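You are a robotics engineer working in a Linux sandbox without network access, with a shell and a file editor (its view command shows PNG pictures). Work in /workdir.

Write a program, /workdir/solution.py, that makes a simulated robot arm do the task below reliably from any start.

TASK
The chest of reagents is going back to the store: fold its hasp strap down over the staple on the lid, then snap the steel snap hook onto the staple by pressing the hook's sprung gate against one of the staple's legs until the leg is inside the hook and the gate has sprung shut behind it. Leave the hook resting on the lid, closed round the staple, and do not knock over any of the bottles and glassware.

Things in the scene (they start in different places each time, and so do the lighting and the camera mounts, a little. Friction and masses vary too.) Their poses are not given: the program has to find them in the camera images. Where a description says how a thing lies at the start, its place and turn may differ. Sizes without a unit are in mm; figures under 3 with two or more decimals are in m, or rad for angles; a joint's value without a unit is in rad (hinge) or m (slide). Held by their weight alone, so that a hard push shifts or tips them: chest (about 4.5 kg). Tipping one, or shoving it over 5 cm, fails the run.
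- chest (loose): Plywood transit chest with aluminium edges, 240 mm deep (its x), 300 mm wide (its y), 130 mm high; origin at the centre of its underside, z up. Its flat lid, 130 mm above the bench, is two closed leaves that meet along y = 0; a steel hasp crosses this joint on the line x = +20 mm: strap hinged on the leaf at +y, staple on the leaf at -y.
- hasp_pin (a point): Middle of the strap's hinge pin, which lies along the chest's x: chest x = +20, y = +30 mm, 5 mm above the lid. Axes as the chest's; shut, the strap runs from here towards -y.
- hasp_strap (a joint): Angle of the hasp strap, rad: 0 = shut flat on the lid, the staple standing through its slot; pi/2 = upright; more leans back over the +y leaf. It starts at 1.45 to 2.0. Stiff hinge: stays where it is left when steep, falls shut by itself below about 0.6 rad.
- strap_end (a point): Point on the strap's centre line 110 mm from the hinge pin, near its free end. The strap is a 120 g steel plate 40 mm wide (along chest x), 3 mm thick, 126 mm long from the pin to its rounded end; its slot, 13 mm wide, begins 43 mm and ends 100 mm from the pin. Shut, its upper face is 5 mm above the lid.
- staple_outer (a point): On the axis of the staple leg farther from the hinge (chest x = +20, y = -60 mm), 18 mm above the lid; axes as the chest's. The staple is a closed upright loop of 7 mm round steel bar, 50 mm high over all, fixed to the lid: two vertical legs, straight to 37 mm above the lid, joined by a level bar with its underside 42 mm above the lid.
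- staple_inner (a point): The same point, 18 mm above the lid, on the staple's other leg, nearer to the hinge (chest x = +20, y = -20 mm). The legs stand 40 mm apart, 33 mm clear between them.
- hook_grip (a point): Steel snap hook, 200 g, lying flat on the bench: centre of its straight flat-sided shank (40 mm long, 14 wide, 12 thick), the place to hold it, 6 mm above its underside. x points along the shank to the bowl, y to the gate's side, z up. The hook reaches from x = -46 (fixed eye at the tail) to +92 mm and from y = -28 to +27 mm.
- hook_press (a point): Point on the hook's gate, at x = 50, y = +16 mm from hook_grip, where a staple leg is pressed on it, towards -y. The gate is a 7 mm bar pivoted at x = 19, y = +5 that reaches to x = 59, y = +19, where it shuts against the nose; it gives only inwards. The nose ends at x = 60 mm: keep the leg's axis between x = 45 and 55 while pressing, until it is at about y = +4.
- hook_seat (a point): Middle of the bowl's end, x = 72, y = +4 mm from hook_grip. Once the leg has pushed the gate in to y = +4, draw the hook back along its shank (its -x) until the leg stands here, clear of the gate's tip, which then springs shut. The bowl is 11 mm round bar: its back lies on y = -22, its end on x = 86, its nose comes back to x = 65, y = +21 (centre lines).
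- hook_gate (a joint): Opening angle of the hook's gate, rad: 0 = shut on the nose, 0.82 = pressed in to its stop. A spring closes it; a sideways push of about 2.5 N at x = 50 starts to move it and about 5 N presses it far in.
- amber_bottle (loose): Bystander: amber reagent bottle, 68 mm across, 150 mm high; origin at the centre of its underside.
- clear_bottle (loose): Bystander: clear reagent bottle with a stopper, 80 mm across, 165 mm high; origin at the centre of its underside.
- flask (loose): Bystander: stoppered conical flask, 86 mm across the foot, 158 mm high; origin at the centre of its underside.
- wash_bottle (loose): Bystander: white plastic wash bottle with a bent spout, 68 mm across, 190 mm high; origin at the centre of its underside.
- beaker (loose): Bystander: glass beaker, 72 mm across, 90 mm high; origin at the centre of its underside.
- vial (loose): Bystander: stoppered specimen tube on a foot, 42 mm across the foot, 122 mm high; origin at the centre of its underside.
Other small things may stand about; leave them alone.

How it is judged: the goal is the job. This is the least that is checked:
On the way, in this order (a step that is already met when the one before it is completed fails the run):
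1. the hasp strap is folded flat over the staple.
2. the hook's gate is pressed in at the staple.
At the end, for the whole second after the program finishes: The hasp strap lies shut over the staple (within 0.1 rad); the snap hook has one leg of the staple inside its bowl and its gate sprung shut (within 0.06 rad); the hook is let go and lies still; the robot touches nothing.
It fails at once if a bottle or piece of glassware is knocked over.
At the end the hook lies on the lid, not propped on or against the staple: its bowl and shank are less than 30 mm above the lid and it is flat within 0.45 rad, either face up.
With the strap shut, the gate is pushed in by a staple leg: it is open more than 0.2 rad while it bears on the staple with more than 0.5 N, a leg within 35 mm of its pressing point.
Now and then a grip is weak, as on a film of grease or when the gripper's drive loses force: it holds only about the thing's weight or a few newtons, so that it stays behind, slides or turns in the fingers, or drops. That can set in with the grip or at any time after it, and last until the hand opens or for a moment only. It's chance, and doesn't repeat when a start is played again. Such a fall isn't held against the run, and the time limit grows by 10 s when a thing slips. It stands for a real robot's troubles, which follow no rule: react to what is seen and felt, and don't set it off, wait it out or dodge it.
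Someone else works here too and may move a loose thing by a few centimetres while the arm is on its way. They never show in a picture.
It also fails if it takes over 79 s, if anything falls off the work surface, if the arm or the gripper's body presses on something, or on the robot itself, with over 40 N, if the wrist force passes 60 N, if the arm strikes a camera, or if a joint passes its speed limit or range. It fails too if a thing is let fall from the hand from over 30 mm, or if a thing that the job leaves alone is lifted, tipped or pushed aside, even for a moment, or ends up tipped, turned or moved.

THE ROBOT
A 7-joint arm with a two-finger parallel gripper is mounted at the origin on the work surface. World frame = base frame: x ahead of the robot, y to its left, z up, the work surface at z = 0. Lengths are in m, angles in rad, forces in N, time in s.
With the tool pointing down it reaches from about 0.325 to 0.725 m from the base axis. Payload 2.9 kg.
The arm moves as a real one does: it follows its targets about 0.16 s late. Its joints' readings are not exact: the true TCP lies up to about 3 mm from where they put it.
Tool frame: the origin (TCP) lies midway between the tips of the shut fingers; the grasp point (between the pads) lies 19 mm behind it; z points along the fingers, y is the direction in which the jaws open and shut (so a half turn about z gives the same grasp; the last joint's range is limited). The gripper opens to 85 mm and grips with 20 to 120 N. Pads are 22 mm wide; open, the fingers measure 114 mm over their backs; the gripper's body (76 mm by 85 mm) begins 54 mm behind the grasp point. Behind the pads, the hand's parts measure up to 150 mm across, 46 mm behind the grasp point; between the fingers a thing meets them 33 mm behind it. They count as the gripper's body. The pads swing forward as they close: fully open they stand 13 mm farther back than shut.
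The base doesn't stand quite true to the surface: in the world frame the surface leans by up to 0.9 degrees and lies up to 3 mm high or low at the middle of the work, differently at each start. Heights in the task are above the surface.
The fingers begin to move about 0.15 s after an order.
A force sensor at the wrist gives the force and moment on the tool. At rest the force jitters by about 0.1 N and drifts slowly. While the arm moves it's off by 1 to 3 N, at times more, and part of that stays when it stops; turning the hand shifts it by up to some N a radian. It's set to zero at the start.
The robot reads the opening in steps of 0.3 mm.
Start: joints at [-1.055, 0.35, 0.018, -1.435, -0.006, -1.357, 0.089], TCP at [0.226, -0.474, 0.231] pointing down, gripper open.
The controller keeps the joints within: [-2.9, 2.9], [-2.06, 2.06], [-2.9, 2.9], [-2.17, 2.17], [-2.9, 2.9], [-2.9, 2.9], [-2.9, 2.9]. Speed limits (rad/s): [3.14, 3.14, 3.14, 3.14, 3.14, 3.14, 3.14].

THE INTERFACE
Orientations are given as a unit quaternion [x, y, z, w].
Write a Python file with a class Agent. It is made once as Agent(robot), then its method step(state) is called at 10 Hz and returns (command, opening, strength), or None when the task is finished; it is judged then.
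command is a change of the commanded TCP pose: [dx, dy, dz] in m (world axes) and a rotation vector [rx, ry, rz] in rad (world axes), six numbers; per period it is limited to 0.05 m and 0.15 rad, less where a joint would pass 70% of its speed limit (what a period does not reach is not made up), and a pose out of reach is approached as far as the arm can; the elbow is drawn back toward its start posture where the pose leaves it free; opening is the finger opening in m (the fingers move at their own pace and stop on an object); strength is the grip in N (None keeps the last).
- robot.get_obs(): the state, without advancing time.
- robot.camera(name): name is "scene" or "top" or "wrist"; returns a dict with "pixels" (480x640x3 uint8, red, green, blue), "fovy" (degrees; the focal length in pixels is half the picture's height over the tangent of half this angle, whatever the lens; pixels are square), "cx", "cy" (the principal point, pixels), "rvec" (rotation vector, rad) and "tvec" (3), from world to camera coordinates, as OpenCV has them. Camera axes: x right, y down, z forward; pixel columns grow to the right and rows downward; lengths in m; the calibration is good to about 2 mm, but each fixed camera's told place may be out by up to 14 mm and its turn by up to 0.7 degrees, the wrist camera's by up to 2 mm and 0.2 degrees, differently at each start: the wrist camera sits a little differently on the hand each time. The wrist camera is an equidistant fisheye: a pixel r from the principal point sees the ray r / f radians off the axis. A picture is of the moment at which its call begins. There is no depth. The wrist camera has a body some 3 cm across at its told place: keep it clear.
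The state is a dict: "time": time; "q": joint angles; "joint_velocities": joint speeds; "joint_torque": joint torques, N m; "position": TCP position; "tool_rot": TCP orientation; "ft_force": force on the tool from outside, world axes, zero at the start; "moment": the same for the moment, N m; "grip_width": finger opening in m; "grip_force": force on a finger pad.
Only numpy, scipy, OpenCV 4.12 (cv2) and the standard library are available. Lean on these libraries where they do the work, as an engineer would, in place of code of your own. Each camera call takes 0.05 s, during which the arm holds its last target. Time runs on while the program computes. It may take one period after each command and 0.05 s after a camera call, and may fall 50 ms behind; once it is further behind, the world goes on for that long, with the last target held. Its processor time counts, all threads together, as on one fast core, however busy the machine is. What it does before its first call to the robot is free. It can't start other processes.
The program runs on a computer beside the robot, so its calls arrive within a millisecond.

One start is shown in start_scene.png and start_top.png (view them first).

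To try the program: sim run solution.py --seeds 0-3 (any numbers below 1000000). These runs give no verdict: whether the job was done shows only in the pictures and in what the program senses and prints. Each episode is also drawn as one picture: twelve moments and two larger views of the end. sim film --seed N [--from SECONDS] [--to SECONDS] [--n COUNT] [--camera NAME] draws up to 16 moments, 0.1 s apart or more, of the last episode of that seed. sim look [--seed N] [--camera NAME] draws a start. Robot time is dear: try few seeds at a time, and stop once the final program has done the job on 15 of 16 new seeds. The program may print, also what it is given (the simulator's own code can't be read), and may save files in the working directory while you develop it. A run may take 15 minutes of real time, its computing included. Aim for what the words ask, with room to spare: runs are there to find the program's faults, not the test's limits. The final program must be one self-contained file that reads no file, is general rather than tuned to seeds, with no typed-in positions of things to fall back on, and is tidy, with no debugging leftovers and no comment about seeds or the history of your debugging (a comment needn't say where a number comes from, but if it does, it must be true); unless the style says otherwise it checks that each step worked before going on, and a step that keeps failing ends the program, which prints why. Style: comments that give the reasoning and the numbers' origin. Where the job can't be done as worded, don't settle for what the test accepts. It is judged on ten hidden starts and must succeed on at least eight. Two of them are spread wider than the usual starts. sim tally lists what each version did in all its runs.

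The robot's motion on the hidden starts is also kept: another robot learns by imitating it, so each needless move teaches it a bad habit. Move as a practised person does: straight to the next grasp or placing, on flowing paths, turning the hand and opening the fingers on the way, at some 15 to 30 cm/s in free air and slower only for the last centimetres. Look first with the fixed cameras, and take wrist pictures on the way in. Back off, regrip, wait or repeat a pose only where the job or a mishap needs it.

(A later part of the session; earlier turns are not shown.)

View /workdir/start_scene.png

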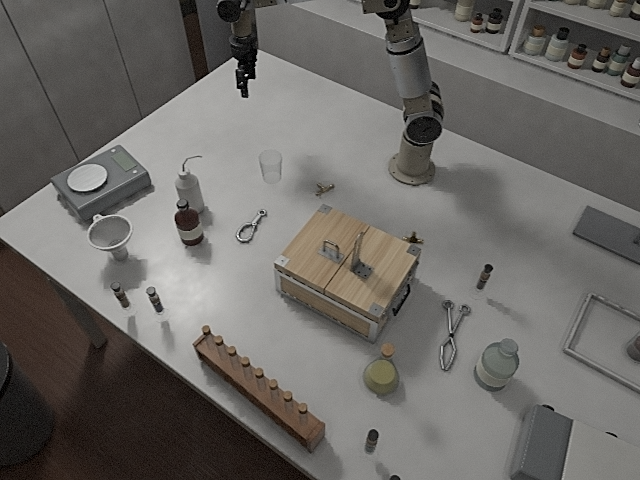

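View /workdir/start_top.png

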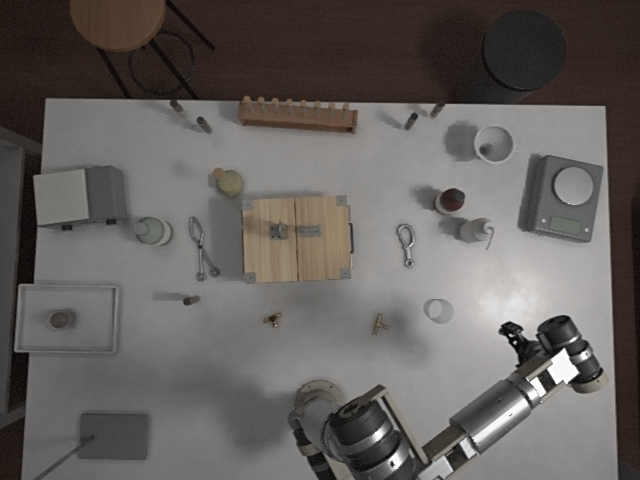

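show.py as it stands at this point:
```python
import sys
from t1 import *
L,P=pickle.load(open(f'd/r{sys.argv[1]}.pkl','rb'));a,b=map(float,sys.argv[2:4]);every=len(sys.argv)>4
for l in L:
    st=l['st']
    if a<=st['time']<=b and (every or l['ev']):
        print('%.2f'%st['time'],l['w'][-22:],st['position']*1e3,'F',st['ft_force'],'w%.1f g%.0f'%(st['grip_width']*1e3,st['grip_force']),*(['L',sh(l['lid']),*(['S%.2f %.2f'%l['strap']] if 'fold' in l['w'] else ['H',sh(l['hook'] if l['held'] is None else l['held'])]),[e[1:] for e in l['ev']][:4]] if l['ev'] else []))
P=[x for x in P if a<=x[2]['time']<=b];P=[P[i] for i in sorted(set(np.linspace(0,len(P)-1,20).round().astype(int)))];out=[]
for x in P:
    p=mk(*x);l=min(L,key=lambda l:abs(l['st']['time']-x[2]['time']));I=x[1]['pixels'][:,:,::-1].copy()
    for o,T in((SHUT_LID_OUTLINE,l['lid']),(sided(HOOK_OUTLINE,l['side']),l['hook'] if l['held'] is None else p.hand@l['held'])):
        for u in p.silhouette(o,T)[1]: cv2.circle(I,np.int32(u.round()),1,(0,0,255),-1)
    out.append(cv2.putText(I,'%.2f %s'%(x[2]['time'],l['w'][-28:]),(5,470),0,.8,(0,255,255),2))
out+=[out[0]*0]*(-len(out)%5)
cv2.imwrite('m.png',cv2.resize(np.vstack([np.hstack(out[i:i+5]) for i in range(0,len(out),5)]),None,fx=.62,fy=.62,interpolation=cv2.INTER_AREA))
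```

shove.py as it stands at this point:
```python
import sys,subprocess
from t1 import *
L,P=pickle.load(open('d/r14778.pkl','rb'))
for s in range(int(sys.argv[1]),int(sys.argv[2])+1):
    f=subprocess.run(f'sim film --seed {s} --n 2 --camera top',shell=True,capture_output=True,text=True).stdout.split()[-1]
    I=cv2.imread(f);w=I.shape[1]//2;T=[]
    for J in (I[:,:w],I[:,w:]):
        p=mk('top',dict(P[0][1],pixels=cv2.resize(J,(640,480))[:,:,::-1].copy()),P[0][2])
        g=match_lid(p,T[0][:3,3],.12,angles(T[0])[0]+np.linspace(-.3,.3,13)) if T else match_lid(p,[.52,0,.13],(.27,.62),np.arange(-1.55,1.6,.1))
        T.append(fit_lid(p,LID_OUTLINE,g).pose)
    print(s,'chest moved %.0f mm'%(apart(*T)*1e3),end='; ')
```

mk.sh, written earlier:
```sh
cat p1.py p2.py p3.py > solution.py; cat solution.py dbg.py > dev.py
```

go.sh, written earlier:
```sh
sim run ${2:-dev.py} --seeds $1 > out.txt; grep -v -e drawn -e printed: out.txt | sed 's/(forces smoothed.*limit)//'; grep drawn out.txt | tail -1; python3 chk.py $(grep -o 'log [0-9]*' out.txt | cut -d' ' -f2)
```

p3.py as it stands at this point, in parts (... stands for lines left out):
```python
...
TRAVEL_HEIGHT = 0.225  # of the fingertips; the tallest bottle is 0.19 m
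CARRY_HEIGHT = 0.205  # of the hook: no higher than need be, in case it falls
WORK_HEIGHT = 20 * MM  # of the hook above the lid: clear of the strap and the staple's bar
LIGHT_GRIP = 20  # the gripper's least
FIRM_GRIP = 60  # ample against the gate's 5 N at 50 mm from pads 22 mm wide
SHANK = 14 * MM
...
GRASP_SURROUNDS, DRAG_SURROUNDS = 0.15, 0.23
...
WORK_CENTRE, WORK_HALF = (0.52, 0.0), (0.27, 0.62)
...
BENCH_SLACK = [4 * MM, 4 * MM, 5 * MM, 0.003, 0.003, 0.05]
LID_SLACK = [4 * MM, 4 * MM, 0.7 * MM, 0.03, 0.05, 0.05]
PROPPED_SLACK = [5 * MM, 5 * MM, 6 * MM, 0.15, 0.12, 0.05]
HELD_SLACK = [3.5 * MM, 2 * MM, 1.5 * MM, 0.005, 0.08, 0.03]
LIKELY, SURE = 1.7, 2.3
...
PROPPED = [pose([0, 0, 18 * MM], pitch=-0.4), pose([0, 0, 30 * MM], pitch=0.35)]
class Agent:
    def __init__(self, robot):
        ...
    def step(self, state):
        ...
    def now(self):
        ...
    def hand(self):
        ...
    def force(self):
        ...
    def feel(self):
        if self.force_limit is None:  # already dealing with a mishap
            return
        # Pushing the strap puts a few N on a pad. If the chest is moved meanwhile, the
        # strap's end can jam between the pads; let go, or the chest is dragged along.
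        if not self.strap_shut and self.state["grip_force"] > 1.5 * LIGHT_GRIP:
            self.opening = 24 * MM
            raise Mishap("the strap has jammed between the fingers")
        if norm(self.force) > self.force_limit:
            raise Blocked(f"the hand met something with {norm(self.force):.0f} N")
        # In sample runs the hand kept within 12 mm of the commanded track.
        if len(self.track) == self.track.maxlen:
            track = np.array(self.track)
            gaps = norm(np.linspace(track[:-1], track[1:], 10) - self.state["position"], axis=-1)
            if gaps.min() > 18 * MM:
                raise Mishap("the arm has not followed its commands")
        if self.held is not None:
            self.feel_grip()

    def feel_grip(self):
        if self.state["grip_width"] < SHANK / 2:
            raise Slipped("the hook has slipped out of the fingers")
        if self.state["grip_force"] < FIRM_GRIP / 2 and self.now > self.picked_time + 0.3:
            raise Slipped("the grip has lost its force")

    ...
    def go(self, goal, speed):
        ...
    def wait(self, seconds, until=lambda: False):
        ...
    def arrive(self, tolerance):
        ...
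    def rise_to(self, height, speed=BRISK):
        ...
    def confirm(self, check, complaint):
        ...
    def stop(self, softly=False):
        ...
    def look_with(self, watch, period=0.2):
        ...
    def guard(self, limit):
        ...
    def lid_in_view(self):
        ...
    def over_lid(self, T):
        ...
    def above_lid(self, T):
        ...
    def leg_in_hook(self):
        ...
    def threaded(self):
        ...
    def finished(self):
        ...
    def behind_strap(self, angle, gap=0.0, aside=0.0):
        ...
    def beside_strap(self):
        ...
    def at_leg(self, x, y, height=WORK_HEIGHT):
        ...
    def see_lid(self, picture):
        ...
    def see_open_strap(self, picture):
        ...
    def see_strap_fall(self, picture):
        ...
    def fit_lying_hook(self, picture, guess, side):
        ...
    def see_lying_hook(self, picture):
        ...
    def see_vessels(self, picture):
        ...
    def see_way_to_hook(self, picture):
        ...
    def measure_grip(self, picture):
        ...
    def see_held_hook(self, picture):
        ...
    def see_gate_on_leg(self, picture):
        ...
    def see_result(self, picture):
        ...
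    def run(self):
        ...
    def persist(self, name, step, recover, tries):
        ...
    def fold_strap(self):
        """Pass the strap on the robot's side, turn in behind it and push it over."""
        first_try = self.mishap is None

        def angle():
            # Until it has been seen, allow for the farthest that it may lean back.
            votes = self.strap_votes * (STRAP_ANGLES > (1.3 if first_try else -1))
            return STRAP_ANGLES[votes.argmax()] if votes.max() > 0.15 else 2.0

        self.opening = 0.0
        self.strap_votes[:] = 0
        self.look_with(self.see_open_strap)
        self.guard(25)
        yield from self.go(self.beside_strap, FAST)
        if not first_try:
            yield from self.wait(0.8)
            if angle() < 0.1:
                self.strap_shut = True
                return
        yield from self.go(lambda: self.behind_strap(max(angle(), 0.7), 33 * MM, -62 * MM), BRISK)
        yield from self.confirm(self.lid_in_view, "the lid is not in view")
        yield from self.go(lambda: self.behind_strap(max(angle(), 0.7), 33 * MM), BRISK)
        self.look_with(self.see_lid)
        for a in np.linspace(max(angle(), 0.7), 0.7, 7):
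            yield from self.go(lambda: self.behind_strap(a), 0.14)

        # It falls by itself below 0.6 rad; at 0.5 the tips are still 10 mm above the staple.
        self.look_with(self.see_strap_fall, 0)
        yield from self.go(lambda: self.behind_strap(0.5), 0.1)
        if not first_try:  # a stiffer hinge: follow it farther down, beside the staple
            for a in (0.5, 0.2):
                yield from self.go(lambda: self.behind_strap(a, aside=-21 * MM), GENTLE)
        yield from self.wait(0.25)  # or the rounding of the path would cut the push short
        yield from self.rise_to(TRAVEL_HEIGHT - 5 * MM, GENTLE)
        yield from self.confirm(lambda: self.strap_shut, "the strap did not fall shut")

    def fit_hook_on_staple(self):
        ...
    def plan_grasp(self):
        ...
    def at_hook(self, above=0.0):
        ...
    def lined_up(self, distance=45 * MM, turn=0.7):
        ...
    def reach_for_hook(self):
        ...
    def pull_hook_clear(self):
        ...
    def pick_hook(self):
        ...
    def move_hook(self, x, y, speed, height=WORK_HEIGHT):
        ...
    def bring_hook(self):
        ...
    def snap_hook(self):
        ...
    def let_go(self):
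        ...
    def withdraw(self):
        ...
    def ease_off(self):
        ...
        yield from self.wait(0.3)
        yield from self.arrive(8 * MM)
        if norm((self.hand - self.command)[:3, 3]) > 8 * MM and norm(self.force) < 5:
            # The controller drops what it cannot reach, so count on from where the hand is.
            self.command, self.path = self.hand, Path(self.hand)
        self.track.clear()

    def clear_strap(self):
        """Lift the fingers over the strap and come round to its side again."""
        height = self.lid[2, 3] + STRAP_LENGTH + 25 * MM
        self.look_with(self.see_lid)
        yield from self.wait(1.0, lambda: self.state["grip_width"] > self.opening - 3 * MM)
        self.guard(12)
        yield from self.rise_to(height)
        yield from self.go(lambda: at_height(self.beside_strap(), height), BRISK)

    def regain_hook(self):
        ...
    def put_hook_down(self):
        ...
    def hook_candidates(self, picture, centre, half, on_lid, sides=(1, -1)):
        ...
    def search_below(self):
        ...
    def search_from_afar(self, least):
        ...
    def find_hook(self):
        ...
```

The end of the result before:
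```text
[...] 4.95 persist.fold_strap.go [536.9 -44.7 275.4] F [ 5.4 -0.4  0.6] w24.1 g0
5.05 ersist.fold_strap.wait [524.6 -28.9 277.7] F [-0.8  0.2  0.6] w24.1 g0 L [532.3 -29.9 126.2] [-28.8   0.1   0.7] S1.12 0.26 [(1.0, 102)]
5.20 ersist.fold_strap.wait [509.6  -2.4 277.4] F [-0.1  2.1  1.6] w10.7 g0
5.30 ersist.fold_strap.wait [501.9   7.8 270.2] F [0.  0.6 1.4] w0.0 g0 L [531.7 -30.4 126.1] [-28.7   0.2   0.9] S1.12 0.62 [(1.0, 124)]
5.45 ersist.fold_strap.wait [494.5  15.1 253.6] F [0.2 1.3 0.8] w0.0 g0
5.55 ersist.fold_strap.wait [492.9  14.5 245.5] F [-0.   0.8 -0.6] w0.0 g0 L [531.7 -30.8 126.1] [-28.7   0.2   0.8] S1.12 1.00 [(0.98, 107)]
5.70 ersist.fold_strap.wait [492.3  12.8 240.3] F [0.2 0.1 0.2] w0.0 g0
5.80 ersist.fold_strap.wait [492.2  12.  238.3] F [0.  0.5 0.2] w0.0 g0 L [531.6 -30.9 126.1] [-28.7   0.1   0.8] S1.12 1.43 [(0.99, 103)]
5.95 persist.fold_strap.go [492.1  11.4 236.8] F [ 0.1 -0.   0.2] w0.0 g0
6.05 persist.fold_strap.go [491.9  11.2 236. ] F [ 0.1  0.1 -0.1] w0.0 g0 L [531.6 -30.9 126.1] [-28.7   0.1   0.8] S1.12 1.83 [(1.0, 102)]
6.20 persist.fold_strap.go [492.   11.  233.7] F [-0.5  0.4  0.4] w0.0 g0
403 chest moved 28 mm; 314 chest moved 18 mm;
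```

```bash
cd /workdir && python3 - <<'E'
def rep(f,a,b):
    s=open(f).read(); assert s.count(a)==1,(f,a); open(f,'w').write(s.replace(a,b))
f='p3.py'
rep(f,'''        # Pushing the strap puts a few N on a pad. If the chest is moved meanwhile, the
        # strap's end can jam between the pads; let go, or the chest is dragged along.
        if not self.strap_shut and self.state["grip_force"] > 1.5 * LIGHT_GRIP:
            self.opening = 24 * MM
            raise Mishap("the strap has jammed between the fingers")
''','''        if self.opening == 0 and self.strap_jammed():
            self.opening = 10 * MM  # let go at once, or the chest is dragged along
            raise Mishap("the strap has jammed in the fingers")
''')
rep(f,'''    def feel_grip(self):''','''    def strap_jammed(self):
        """If the chest is moved during the push, the strap's end can jam in the fingertips.

        In sample runs a push put up to 6 N on a pad, a jam 66 N or more.
        """
        return not self.strap_shut and self.state["grip_force"] > 30

    def feel_grip(self):''')
rep(f,'''        self.look_with(self.see_lid)
        yield from self.wait(1.0, lambda: self.state["grip_width"] > self.opening - 3 * MM)
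        self.guard(12)
''','''        self.look_with(self.see_lid)
        if self.strap_jammed():
            yield from self.free_strap()
        self.guard(12)
''')
rep(f,'''    def clear_strap(self):''','''    def free_strap(self):
        """Swing a strap that is jammed at a slant back about its pin, into line with the pads."""
        self.see_lid(Picture(self.robot, "wrist"))
        self.guard(25)
        x, y, z = apply(inv(self.lid), self.state["position"]) - PIN
        r = np.hypot(y, z)
        for a in np.linspace(np.arctan2(z, -y), 1.9 if y < 0 else 1.25, 20):
            place = PIN + [x, -r * np.cos(a), r * np.sin(a)]
            yield from self.go(lambda: self.lid @ pose(place), CREEP)
            if not self.strap_jammed():
                return
        yield from self.confirm(lambda: not self.strap_jammed(), "the strap is still jammed")

    def clear_strap(self):''')
E
sh mk.sh; sh go.sh 403; set -- $(grep -o 'log [0-9]*' out.txt | cut -d' ' -f2); for k in $@; do python3 show.py $k 3.8 9 1 | cut -c1-130; done; python3 shove.py 403 403
```

```text
seed 403: ran (30.97 s, 0.07 s of it while the program computed)
  peaks : {'wrist_N': 31.81, 'joint_speed': 0.18}; upsets: ['chest was moved 28 mm at 3.9 s']
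    4.0 s, folding the strap: the strap has jammed in the fingers.
    6.0 s, folding the strap: the hand met something with 30 N.
    26.9 s, folding the strap: the hand met something with 25 N.
    27.8 s, folding the strap: the hand met something with 26 N.
    28.6 s, folding the strap: the hand met something with 26 N.
    29.6 s, folding the strap: the hand met something with 28 N.
    Giving up: folding the strap failed 6 times.
    log 14872 cpu max 0.03 grasp None side 1 leg [108. 966.] z -112
1 run
seed 403 drawn, picture: /workdir/pics/film_107_403.png
3.80 persist.fold_strap.go [541.5 119.  234.1] F [-0.4  0.4  0.5] w-0.0 g0
3.90 persist.fold_strap.go [543.6 104.8 232.8] F [ 0.4  0.3 -0.2] w-0.0 g0 L [529.5  75.1 124.5] [10.5  0.3  0.9] S1.84 0.56 [(0.9
4.05 persist.ease_off.wait [546.2  92.2 229.9] F [-3.2  1.5  3.1] w0.0 g109
4.15 persist.ease_off.wait [547.8  83.9 227.3] F [-3.3  1.9 -2.6] w0.0 g111
4.25 persist.ease_off.wait [548.1  81.7 227.6] F [-1.8  0.4  4.8] w5.9 g109
4.35 t.ease_off.arrive.wait [547.9  82.8 228.7] F [-1.1  0.5  4. ] w10.1 g109
4.45 ar_strap.free_strap.go [547.2  86.4 229.9] F [-1.3 -0.4  5.7] w10.1 g108 L [543.1  99.5 124.6] [10.6  0.3  1. ] H [ 472.  -32
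4.60 ar_strap.free_strap.go [546.5  90.6 231. ] F [-2.1 -0.5  6.9] w10.1 g108 L [543.1  99.4 124.6] [10.6  0.4  1. ] H [ 472.  -32
4.75 ar_strap.free_strap.go [546.2  92.1 231.4] F [-0.6  0.4  4.9] w10.1 g108
4.85 ar_strap.free_strap.go [546.2  92.1 231.3] F [0.2 0.5 5.2] w10.1 g108 L [543.1  99.4 124.6] [10.6  0.3  1. ] H [ 472.  -329.4
5.00 ar_strap.free_strap.go [546.2  92.2 231.3] F [0.1 0.5 4.3] w10.1 g108
5.10 ar_strap.free_strap.go [546.2  92.3 231.4] F [-0.1  0.3  2.1] w10.1 g108 L [543.1  99.4 124.5] [10.6  0.3  1. ] H [ 472.  -32
5.25 ar_strap.free_strap.go [545.7  95.  232. ] F [-0.1  0.8  0. ] w10.1 g107
5.35 ar_strap.free_strap.go [545.2  97.6 232.6] F [ 0.7  1.2 -3.1] w10.1 g108 L [543.   99.4 124.5] [10.6  0.4  1. ] H [ 472.  -32
5.50 ar_strap.free_strap.go [544.4 101.5 233.3] F [ 0.9  0.8 -8.6] w10.1 g109
5.60 ar_strap.free_strap.go [543.7 104.7 233.8] F [  2.6   1.1 -13.3] w10.1 g111 L [542.9  99.3 124.6] [10.6  0.3  1.1] H [ 472.  
5.75 ar_strap.free_strap.go [542.8 108.6 234.4] F [  5.    0.3 -20.9] w10.1 g114
5.85 ar_strap.free_strap.go [541.3 109.9 234.6] F [  2.3  -0.1 -24.2] w10.1 g114 L [541.7  99.1 124.6] [11.   0.4  1.1] H [ 472.  
6.00 persist.ease_off.wait [540.1 110.6 234.8] F [  1.3  -0.3 -30.1] w10.1 g114
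6.10 persist.ease_off.wait [538.7 113.3 235. ] F [  0.9  -0.9 -32.2] w10.1 g117
6.20 persist.ease_off.wait [537.8 113.9 235. ] F [ -0.5  -0.5 -27. ] w10.1 g116
6.30 ar_strap.free_strap.go [538.1 112.7 234.8] F [ -2.   -0.5 -21.1] w10.1 g115 L [539.6 100.  124.7] [12.6  0.3  1.1] H [ 472.  
6.45 ar_strap.free_strap.go [538.8 110.5 234.5] F [ -7.3  -1.7 -12. ] w10.1 g114 L [539.7 100.  124.6] [12.6  0.4  1.1] H [ 472.  
6.60 ar_strap.free_strap.go [538.9 109.9 234.4] F [ -7.7  -2.  -10.2] w10.1 g114
6.70 ar_strap.free_strap.go [539.  109.9 234.4] F [ -7.2  -2.  -10.3] w10.1 g115 L [539.6 100.  124.7] [12.6  0.4  1.1] H [ 472.  
6.85 ar_strap.free_strap.go [539.2 109.7 234.3] F [-5.6 -1.8 -9.7] w10.1 g114
6.95 ar_strap.free_strap.go [538.9 111.2 234.5] F [-4.3 -3.2 -9.4] w10.1 g117 L [539.6 100.1 124.7] [12.6  0.4  1. ] H [ 472.  -32
7.10 ar_strap.free_strap.go [538.  115.4 234.8] F [ -3.6  -4.5 -15.3] w10.1 g122
7.20 ar_strap.free_strap.go [537.4 118.  234.8] F [ -2.8  -4.9 -15.8] w10.1 g124 L [539.5 100.1 124.6] [12.6  0.3  1. ] H [ 472.  
7.35 ar_strap.free_strap.go [537.  119.8 235. ] F [ -2.5  -6.8 -19.4] w10.1 g124
7.45 ar_strap.free_strap.go [536.3 122.6 235. ] F [ -1.8  -7.  -20.5] w10.1 g128 L [539.5 100.  124.8] [12.6  0.3  1.1] H [ 472.  
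7.60 ar_strap.free_strap.go [536.  127.4 235. ] F [  0.5  -5.7 -21.6] w10.1 g126
7.70 ar_strap.free_strap.go [535.4 131.5 235. ] F [  0.8  -5.6 -20.9] w10.1 g126 L [539.5 108.4 124.6] [13.8  0.3  1.1] H [ 472.  
7.85 ar_strap.free_strap.go [534.  137.5 234.9] F [  1.   -5.5 -19.4] w10.1 g126
7.95 ar_strap.free_strap.go [533.2 141.2 234.9] F [  1.   -5.4 -19.5] w10.1 g126 L [538.2 118.7 124.6] [15.3  0.3  1. ] H [ 472.  
8.10 ar_strap.free_strap.go [532.  146.1 234.9] F [  0.9  -5.8 -19.5] w10.1 g125
8.20 ar_strap.free_strap.go [531.1 149.3 234.9] F [  1.6  -6.3 -19.7] w10.1 g125 L [536.7 126.8 124.8] [16.3  0.3  1. ] H [ 472.  
8.35 ar_strap.free_strap.go [529.6 154.5 235. ] F [  1.6  -5.8 -19.4] w10.1 g125
8.45 ar_strap.free_strap.go [528.5 158.  234.9] F [  1.7  -6.  -19.6] w10.1 g125 L [534.5 135.9 124.6] [17.4  0.2  0.9] H [ 472.  
8.60 ar_strap.free_strap.go [526.9 163.4 235. ] F [  1.8  -5.6 -19.7] w10.1 g125
8.70 ar_strap.free_strap.go [526.  166.7 235. ] F [  1.5  -6.3 -19.6] w10.1 g125 L [532.4 144.8 124.7] [18.5  0.2  0.8] H [ 472.  
8.85 ar_strap.free_strap.go [524.5 172.2 235. ] F [  1.3  -5.9 -19.7] w10.1 g125
8.95 ar_strap.free_strap.go [523.6 175.5 234.9] F [  1.4  -6.7 -19.6] w10.1 g125 L [530.4 153.8 124.6] [19.6  0.2  0.8] H [ 472.  
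403 chest moved 103 mm;
```

```bash
cd /workdir && python3 - <<'E'
def rep(f,a,b):
    s=open(f).read(); assert s.count(a)==1,(f,a); open(f,'w').write(s.replace(a,b))
f='p3.py'
s=open(f).read();i=s.index('    def free_strap');j=s.index('    def clear_strap');open(f,'w').write(s[:i]+s[j:])
rep(f,'''        if self.strap_jammed():
            yield from self.free_strap()
''','''        yield from self.wait(1.5, lambda: not self.strap_jammed())
        if self.strap_jammed():
            raise GiveUp("the strap stays jammed on a finger; pulling would drag the chest")
''')
rep(f,'self.opening = 10 * MM  # let go','self.opening = 24 * MM  # let go')
E
sh mk.sh; awk 'length>100' solution.py; python3 - <<'E'
import ast,re
s=open('solution.py').read();t=ast.parse(s)
names=[n.name for n in ast.walk(t) if isinstance(n,(ast.FunctionDef,ast.ClassDef))]+[x.id for n in t.body if isinstance(n,ast.Assign) for x in ast.walk(n.targets[0]) if isinstance(x,ast.Name)]
print('unused',[n for n in names if len(re.findall(r'\b'+n+r'\b',s))<2])
E
md5sum solution.py; sh go.sh 500-507 solution.py; python3 shove.py 500 507
```

```text
unused ['Agent']
1414b4a5ceb8f089c86e524797d9f6ce  solution.py
seed 500: ran (17.65 s)
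  peaks : {'wrist_N': 4.52, 'joint_speed': 0.29}; upsets: ['chest was moved 22 mm at 12.1 s']
    12.2 s, fitting the hook: the chest moved as the hook came up to the staple.
    Done: the strap is shut and the hook lies closed round the staple.
seed 501: ran (17.06 s, 0.06 s of it while the program computed)
  peaks : {'wrist_N': 4.3, 'joint_speed': 0.39}
    Done: the strap is shut and the hook lies closed round the staple.
seed 502: ran (16.0 s, 0.05 s of it while the program computed)
  peaks : {'wrist_N': 4.73, 'joint_speed': 0.31}; upsets: ['chest was moved 20 mm at 2.5 s']
    Done: the strap is shut and the hook lies closed round the staple.
seed 503: ran (14.9 s, 0.05 s of it while the program computed)
  peaks : {'wrist_N': 5.13, 'joint_speed': 0.29}
    Done: the strap is shut and the hook lies closed round the staple.
seed 504: ran (16.1 s)
  peaks : {'wrist_N': 5.15, 'joint_speed': 0.42}
    Done: the strap is shut and the hook lies closed round the staple.
seed 505: ran (16.41 s, 0.06 s of it while the program computed)
  peaks : {'wrist_N': 4.78, 'joint_speed': 0.29}
    Done: the strap is shut and the hook lies closed round the staple.
seed 506: ran (17.75 s)
  peaks : {'wrist_N': 4.44, 'joint_speed': 0.26}; upsets: ['chest was moved 34 mm at 3.6 s']
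    Done: the strap is shut and the hook lies closed round the staple.
seed 507: ran (14.75 s)
  peaks : {'wrist_N': 4.51, 'joint_speed': 0.31}
    Done: the strap is shut and the hook lies closed round the staple.
8 run
seed 507 drawn, picture: /workdir/pics/film_115_507.png
500 chest moved 21 mm; 501 chest moved 1 mm; 502 chest moved 19 mm; 503 chest moved 1 mm; 504 chest moved 1 mm; 505 chest moved 0 mm; 506 chest moved 34 mm; 507 chest moved 0 mm;
```

```bash
cd /workdir && sh go.sh 508-515 solution.py; python3 shove.py 508 515; echo; sim tally | tail -1; md5sum solution.py; python3 - <<'E'
import cv2,glob,os,numpy as np
W=[];T=[]
for s in range(500,516):
    I=cv2.imread(max(glob.glob(f'pics/film_*_{s}.png'),key=os.path.getmtime))
    W.append(cv2.putText(cv2.resize(I[740:980,160:400],None,fx=2,fy=2,interpolation=cv2.INTER_CUBIC),str(s),(5,30),0,1,(0,0,255),2))
    T.append(cv2.putText(np.hstack([I[:225,:300],I[450:675,900:]]),str(s),(5,215),0,.7,(0,255,255),2))
g=lambda A:np.vstack([np.hstack(A[i:i+4]) for i in range(0,16,4)])
cv2.imwrite('m.png',g(W));cv2.imwrite('m1.png',g(T))
E
```

View /workdir/m.png

View /workdir/m1.png

```text
seed 508: ran (20.75 s, 0.05 s of it while the program computed)
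  peaks : {'wrist_N': 4.96, 'joint_speed': 0.26}; upsets: ['chest was moved 34 mm at 15.2 s']
    9.1 s, fitting the hook: the hook has slipped out of the fingers.
    15.2 s, fitting the hook: the chest moved as the hook came up to the staple.
    Done: the strap is shut and the hook lies closed round the staple.
seed 509: ran (16.42 s, 0.07 s of it while the program computed)
  peaks : {'wrist_N': 4.94, 'joint_speed': 0.37}
    Done: the strap is shut and the hook lies closed round the staple.
seed 510: ran (17.56 s, 0.06 s of it while the program computed)
  peaks : {'wrist_N': 4.93, 'joint_speed': 0.32}
    Done: the strap is shut and the hook lies closed round the staple.
seed 511: ran (16.85 s)
  peaks : {'wrist_N': 4.82, 'joint_speed': 0.49}
    Done: the strap is shut and the hook lies closed round the staple.
seed 512: ran (15.4 s, 0.05 s of it while the program computed)
  peaks : {'wrist_N': 7.22, 'joint_speed': 0.24}
    Done: the strap is shut and the hook lies closed round the staple.
seed 513: ran (24.0 s)
  peaks : {'wrist_N': 5.3, 'joint_speed': 0.28}; upsets: ['chest was moved 31 mm at 4.3 s']
    6.5 s, folding the strap: the strap did not fall shut.
    Done: the strap is shut and the hook lies closed round the staple.
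seed 514: ran (17.9 s)
  peaks : {'wrist_N': 4.76, 'joint_speed': 0.36}
    Done: the strap is shut and the hook lies closed round the staple.
seed 515: ran (16.0 s)
  peaks : {'wrist_N': 6.79, 'joint_speed': 0.34}
    Done: the strap is shut and the hook lies closed round the staple.
8 run
seed 515 drawn, picture: /workdir/pics/film_123_515.png
508 chest moved 32 mm; 509 chest moved 1 mm; 510 chest moved 1 mm; 511 chest moved 1 mm; 512 chest moved 1 mm; 513 chest moved 29 mm; 514 chest moved 0 mm; 515 chest moved 1 mm; 
version 38, solution.py as it stands: 16 runs, on seeds 500-515; peak wrist force 7 N, highest fall 14 mm, largest shift of a thing to be left alone 0 mm
1414b4a5ceb8f089c86e524797d9f6ce  solution.py
```

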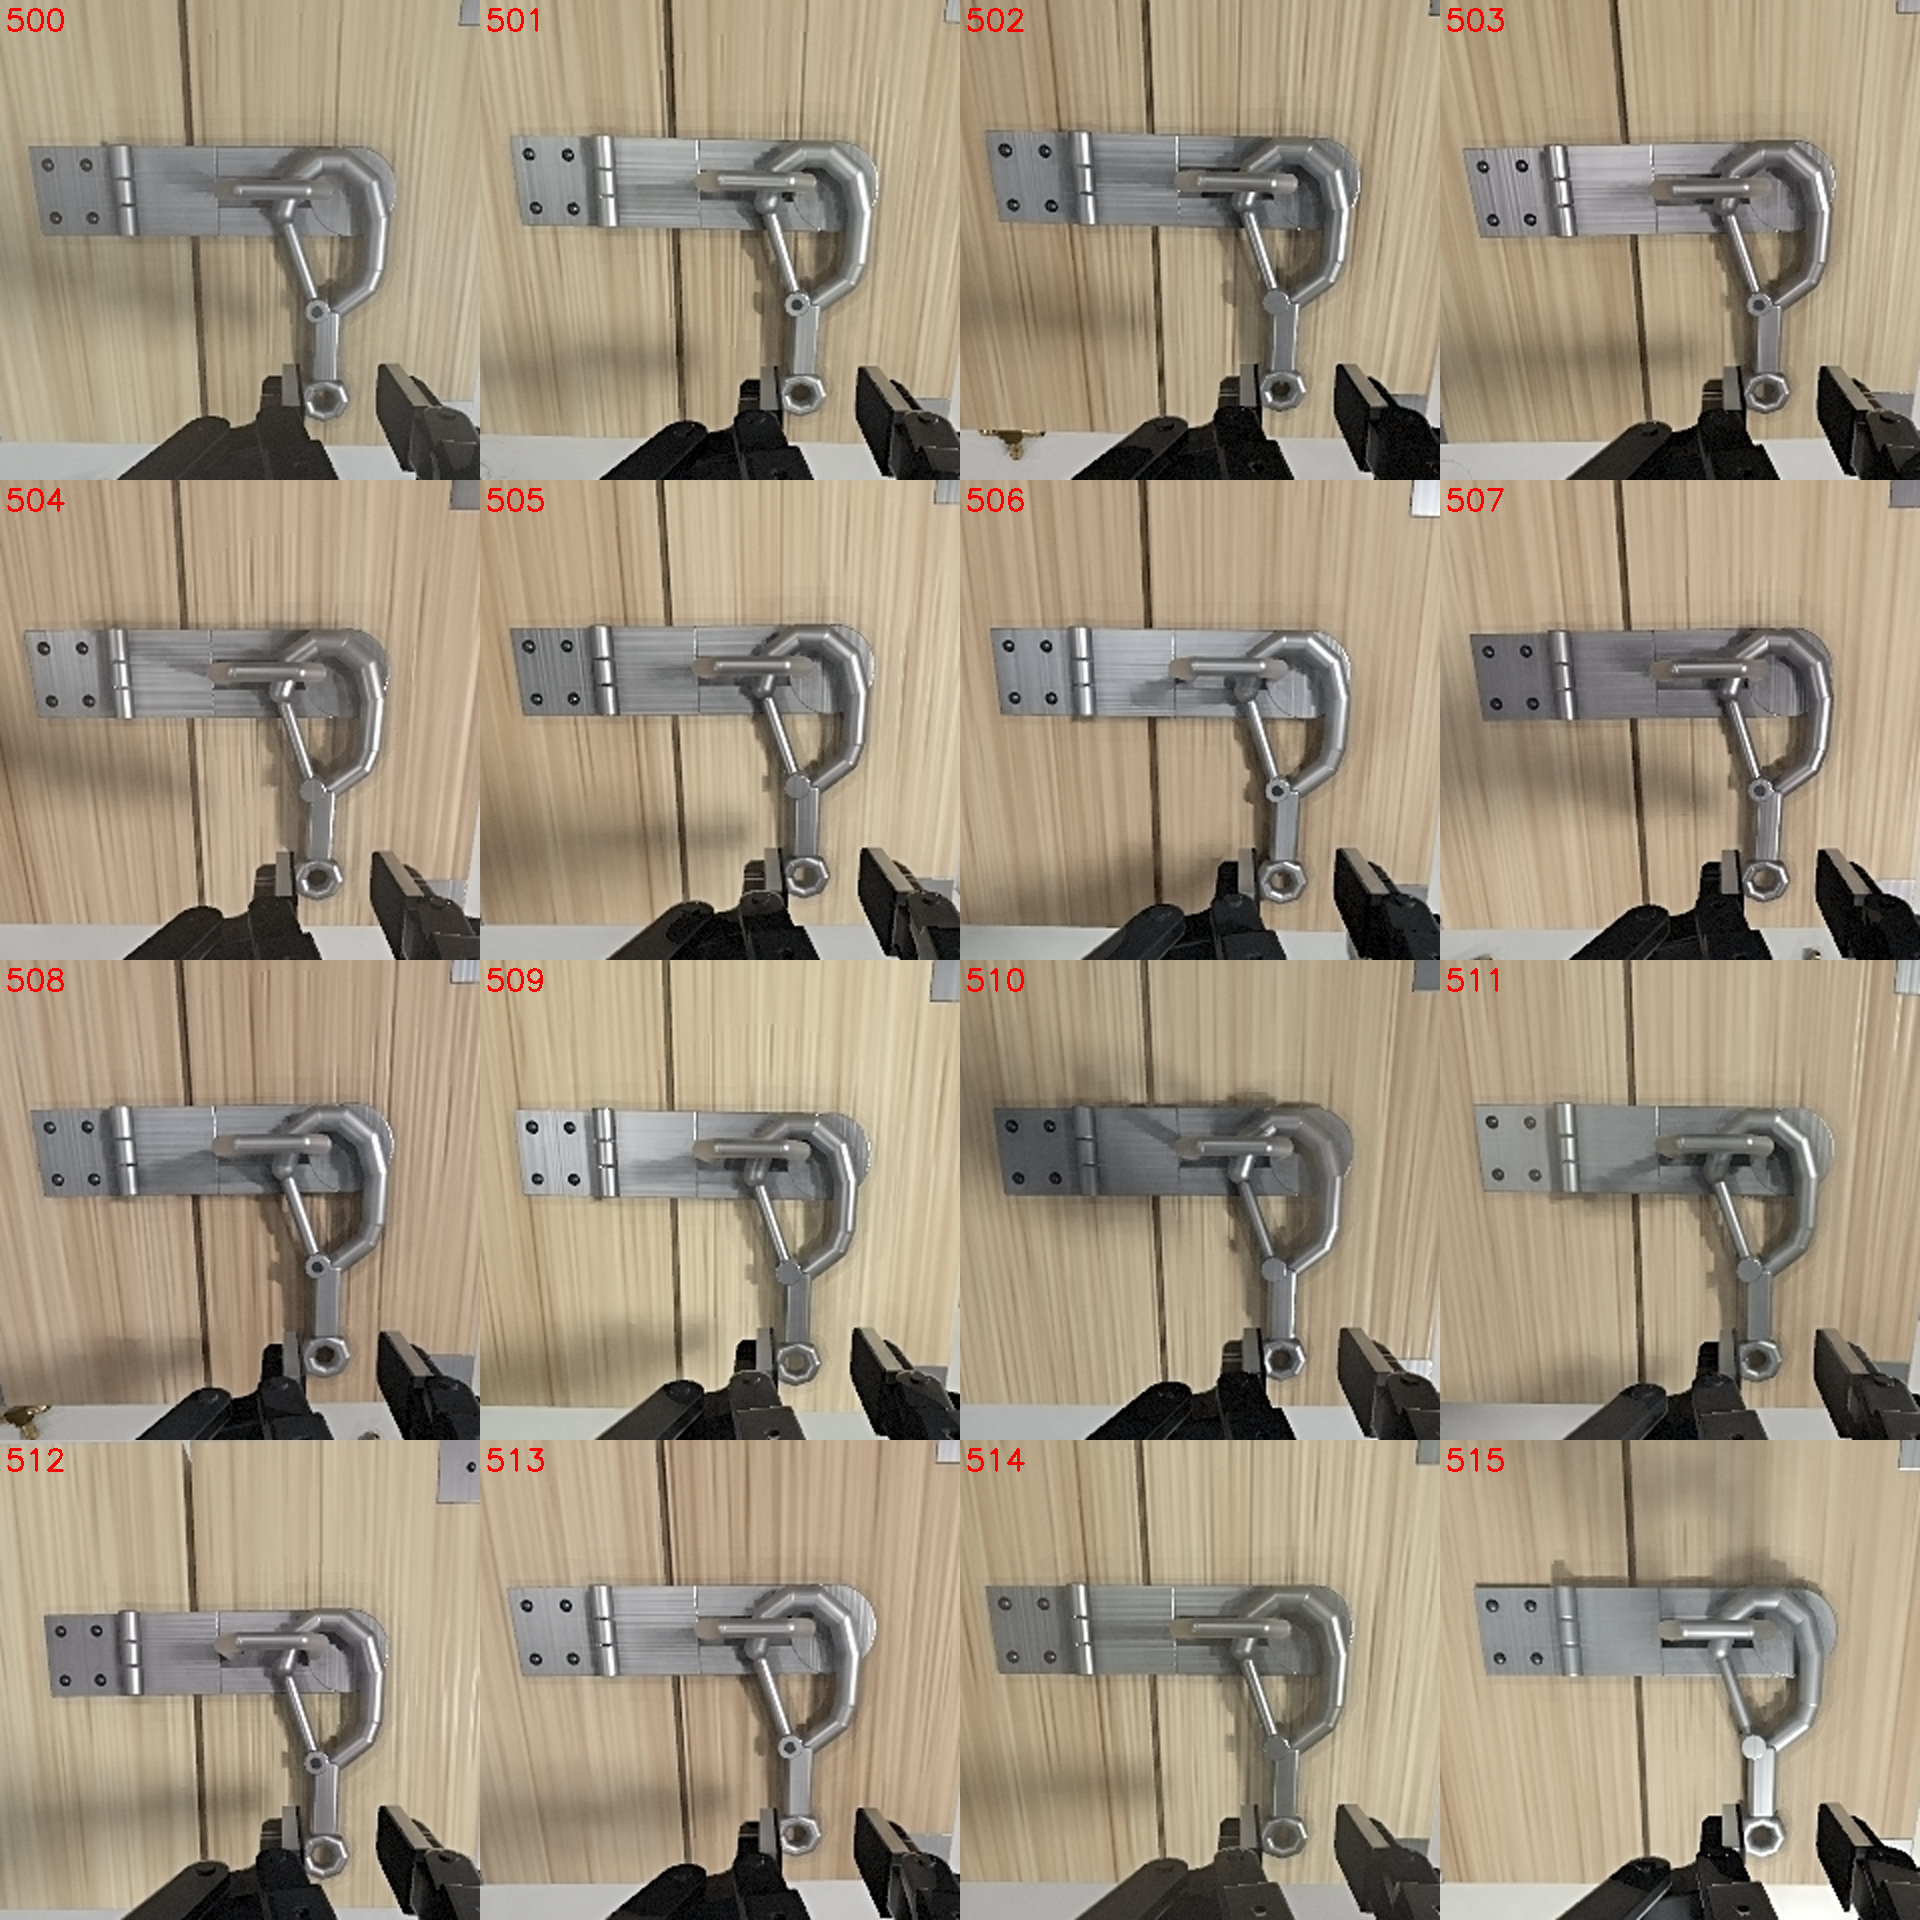

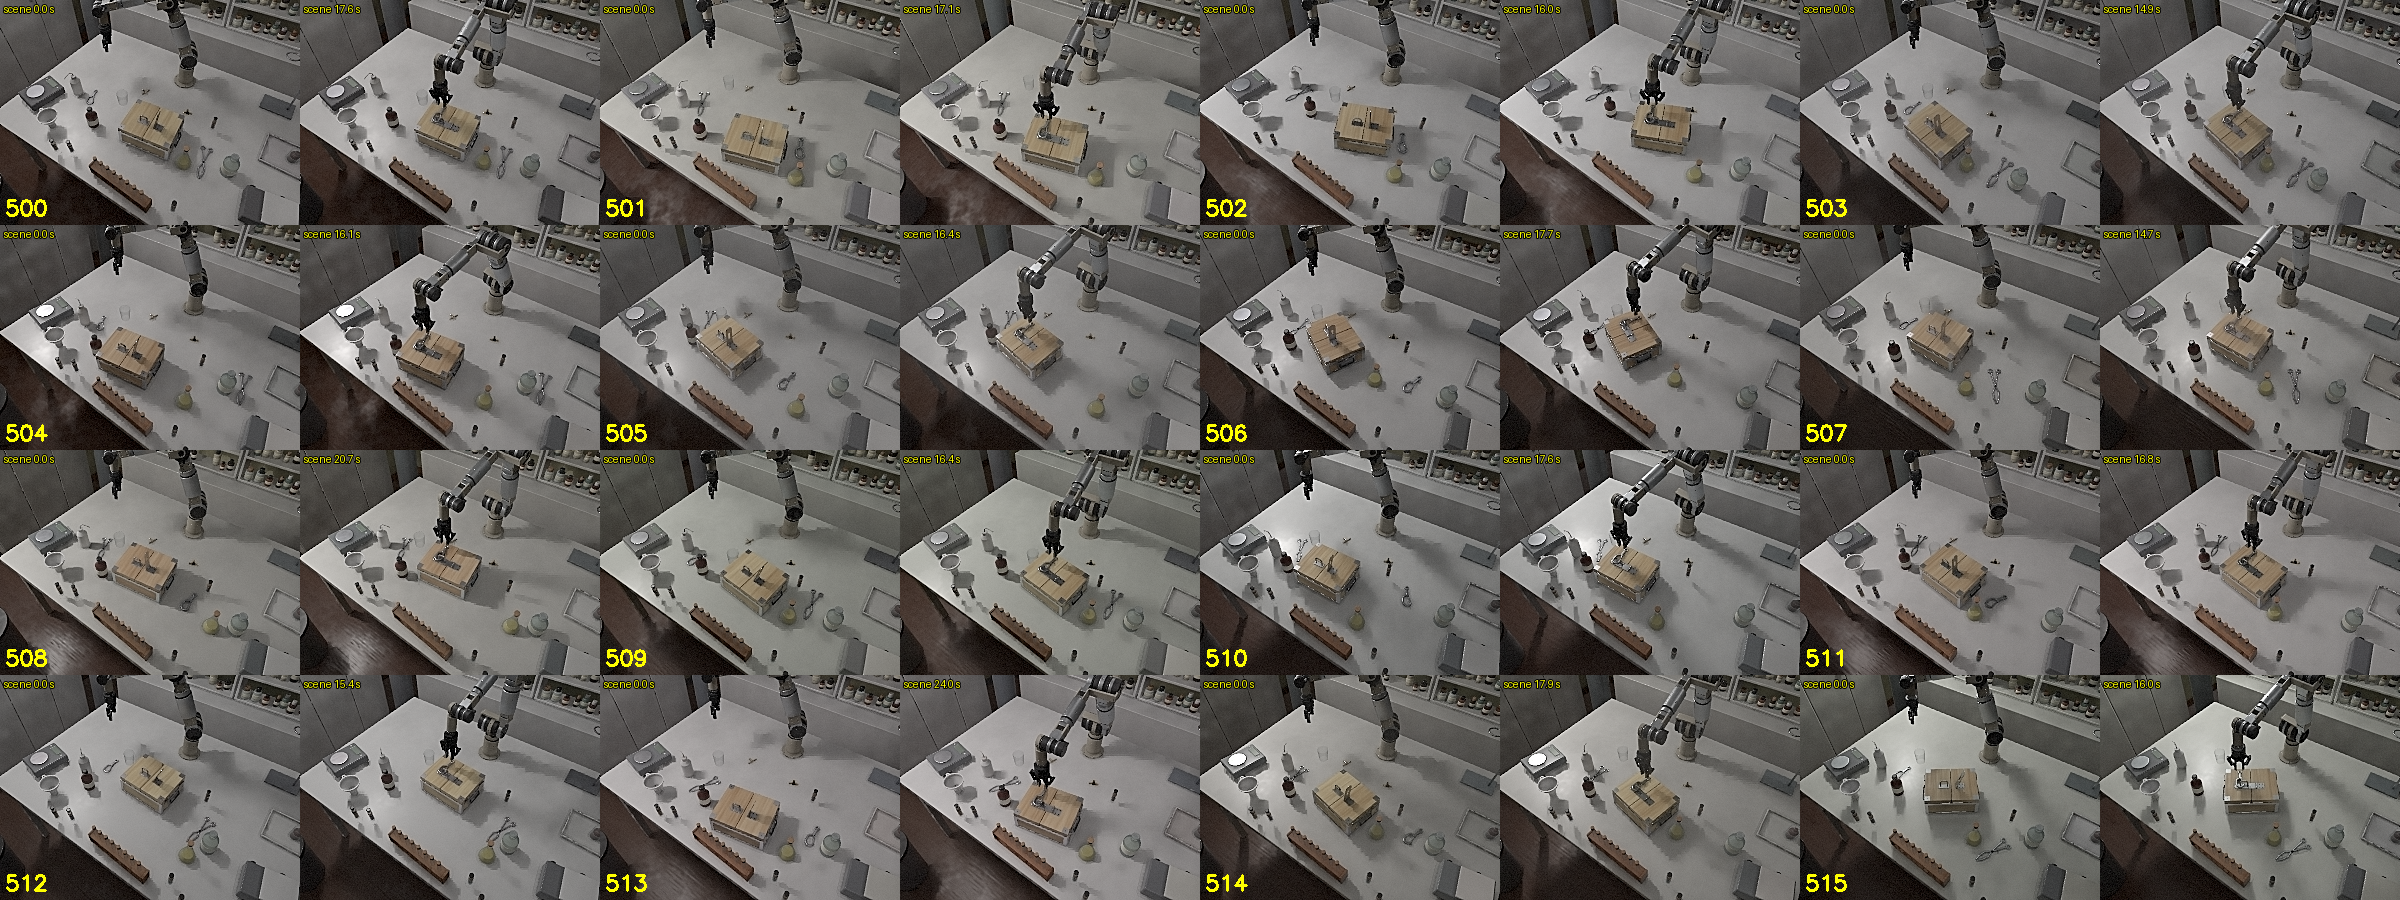

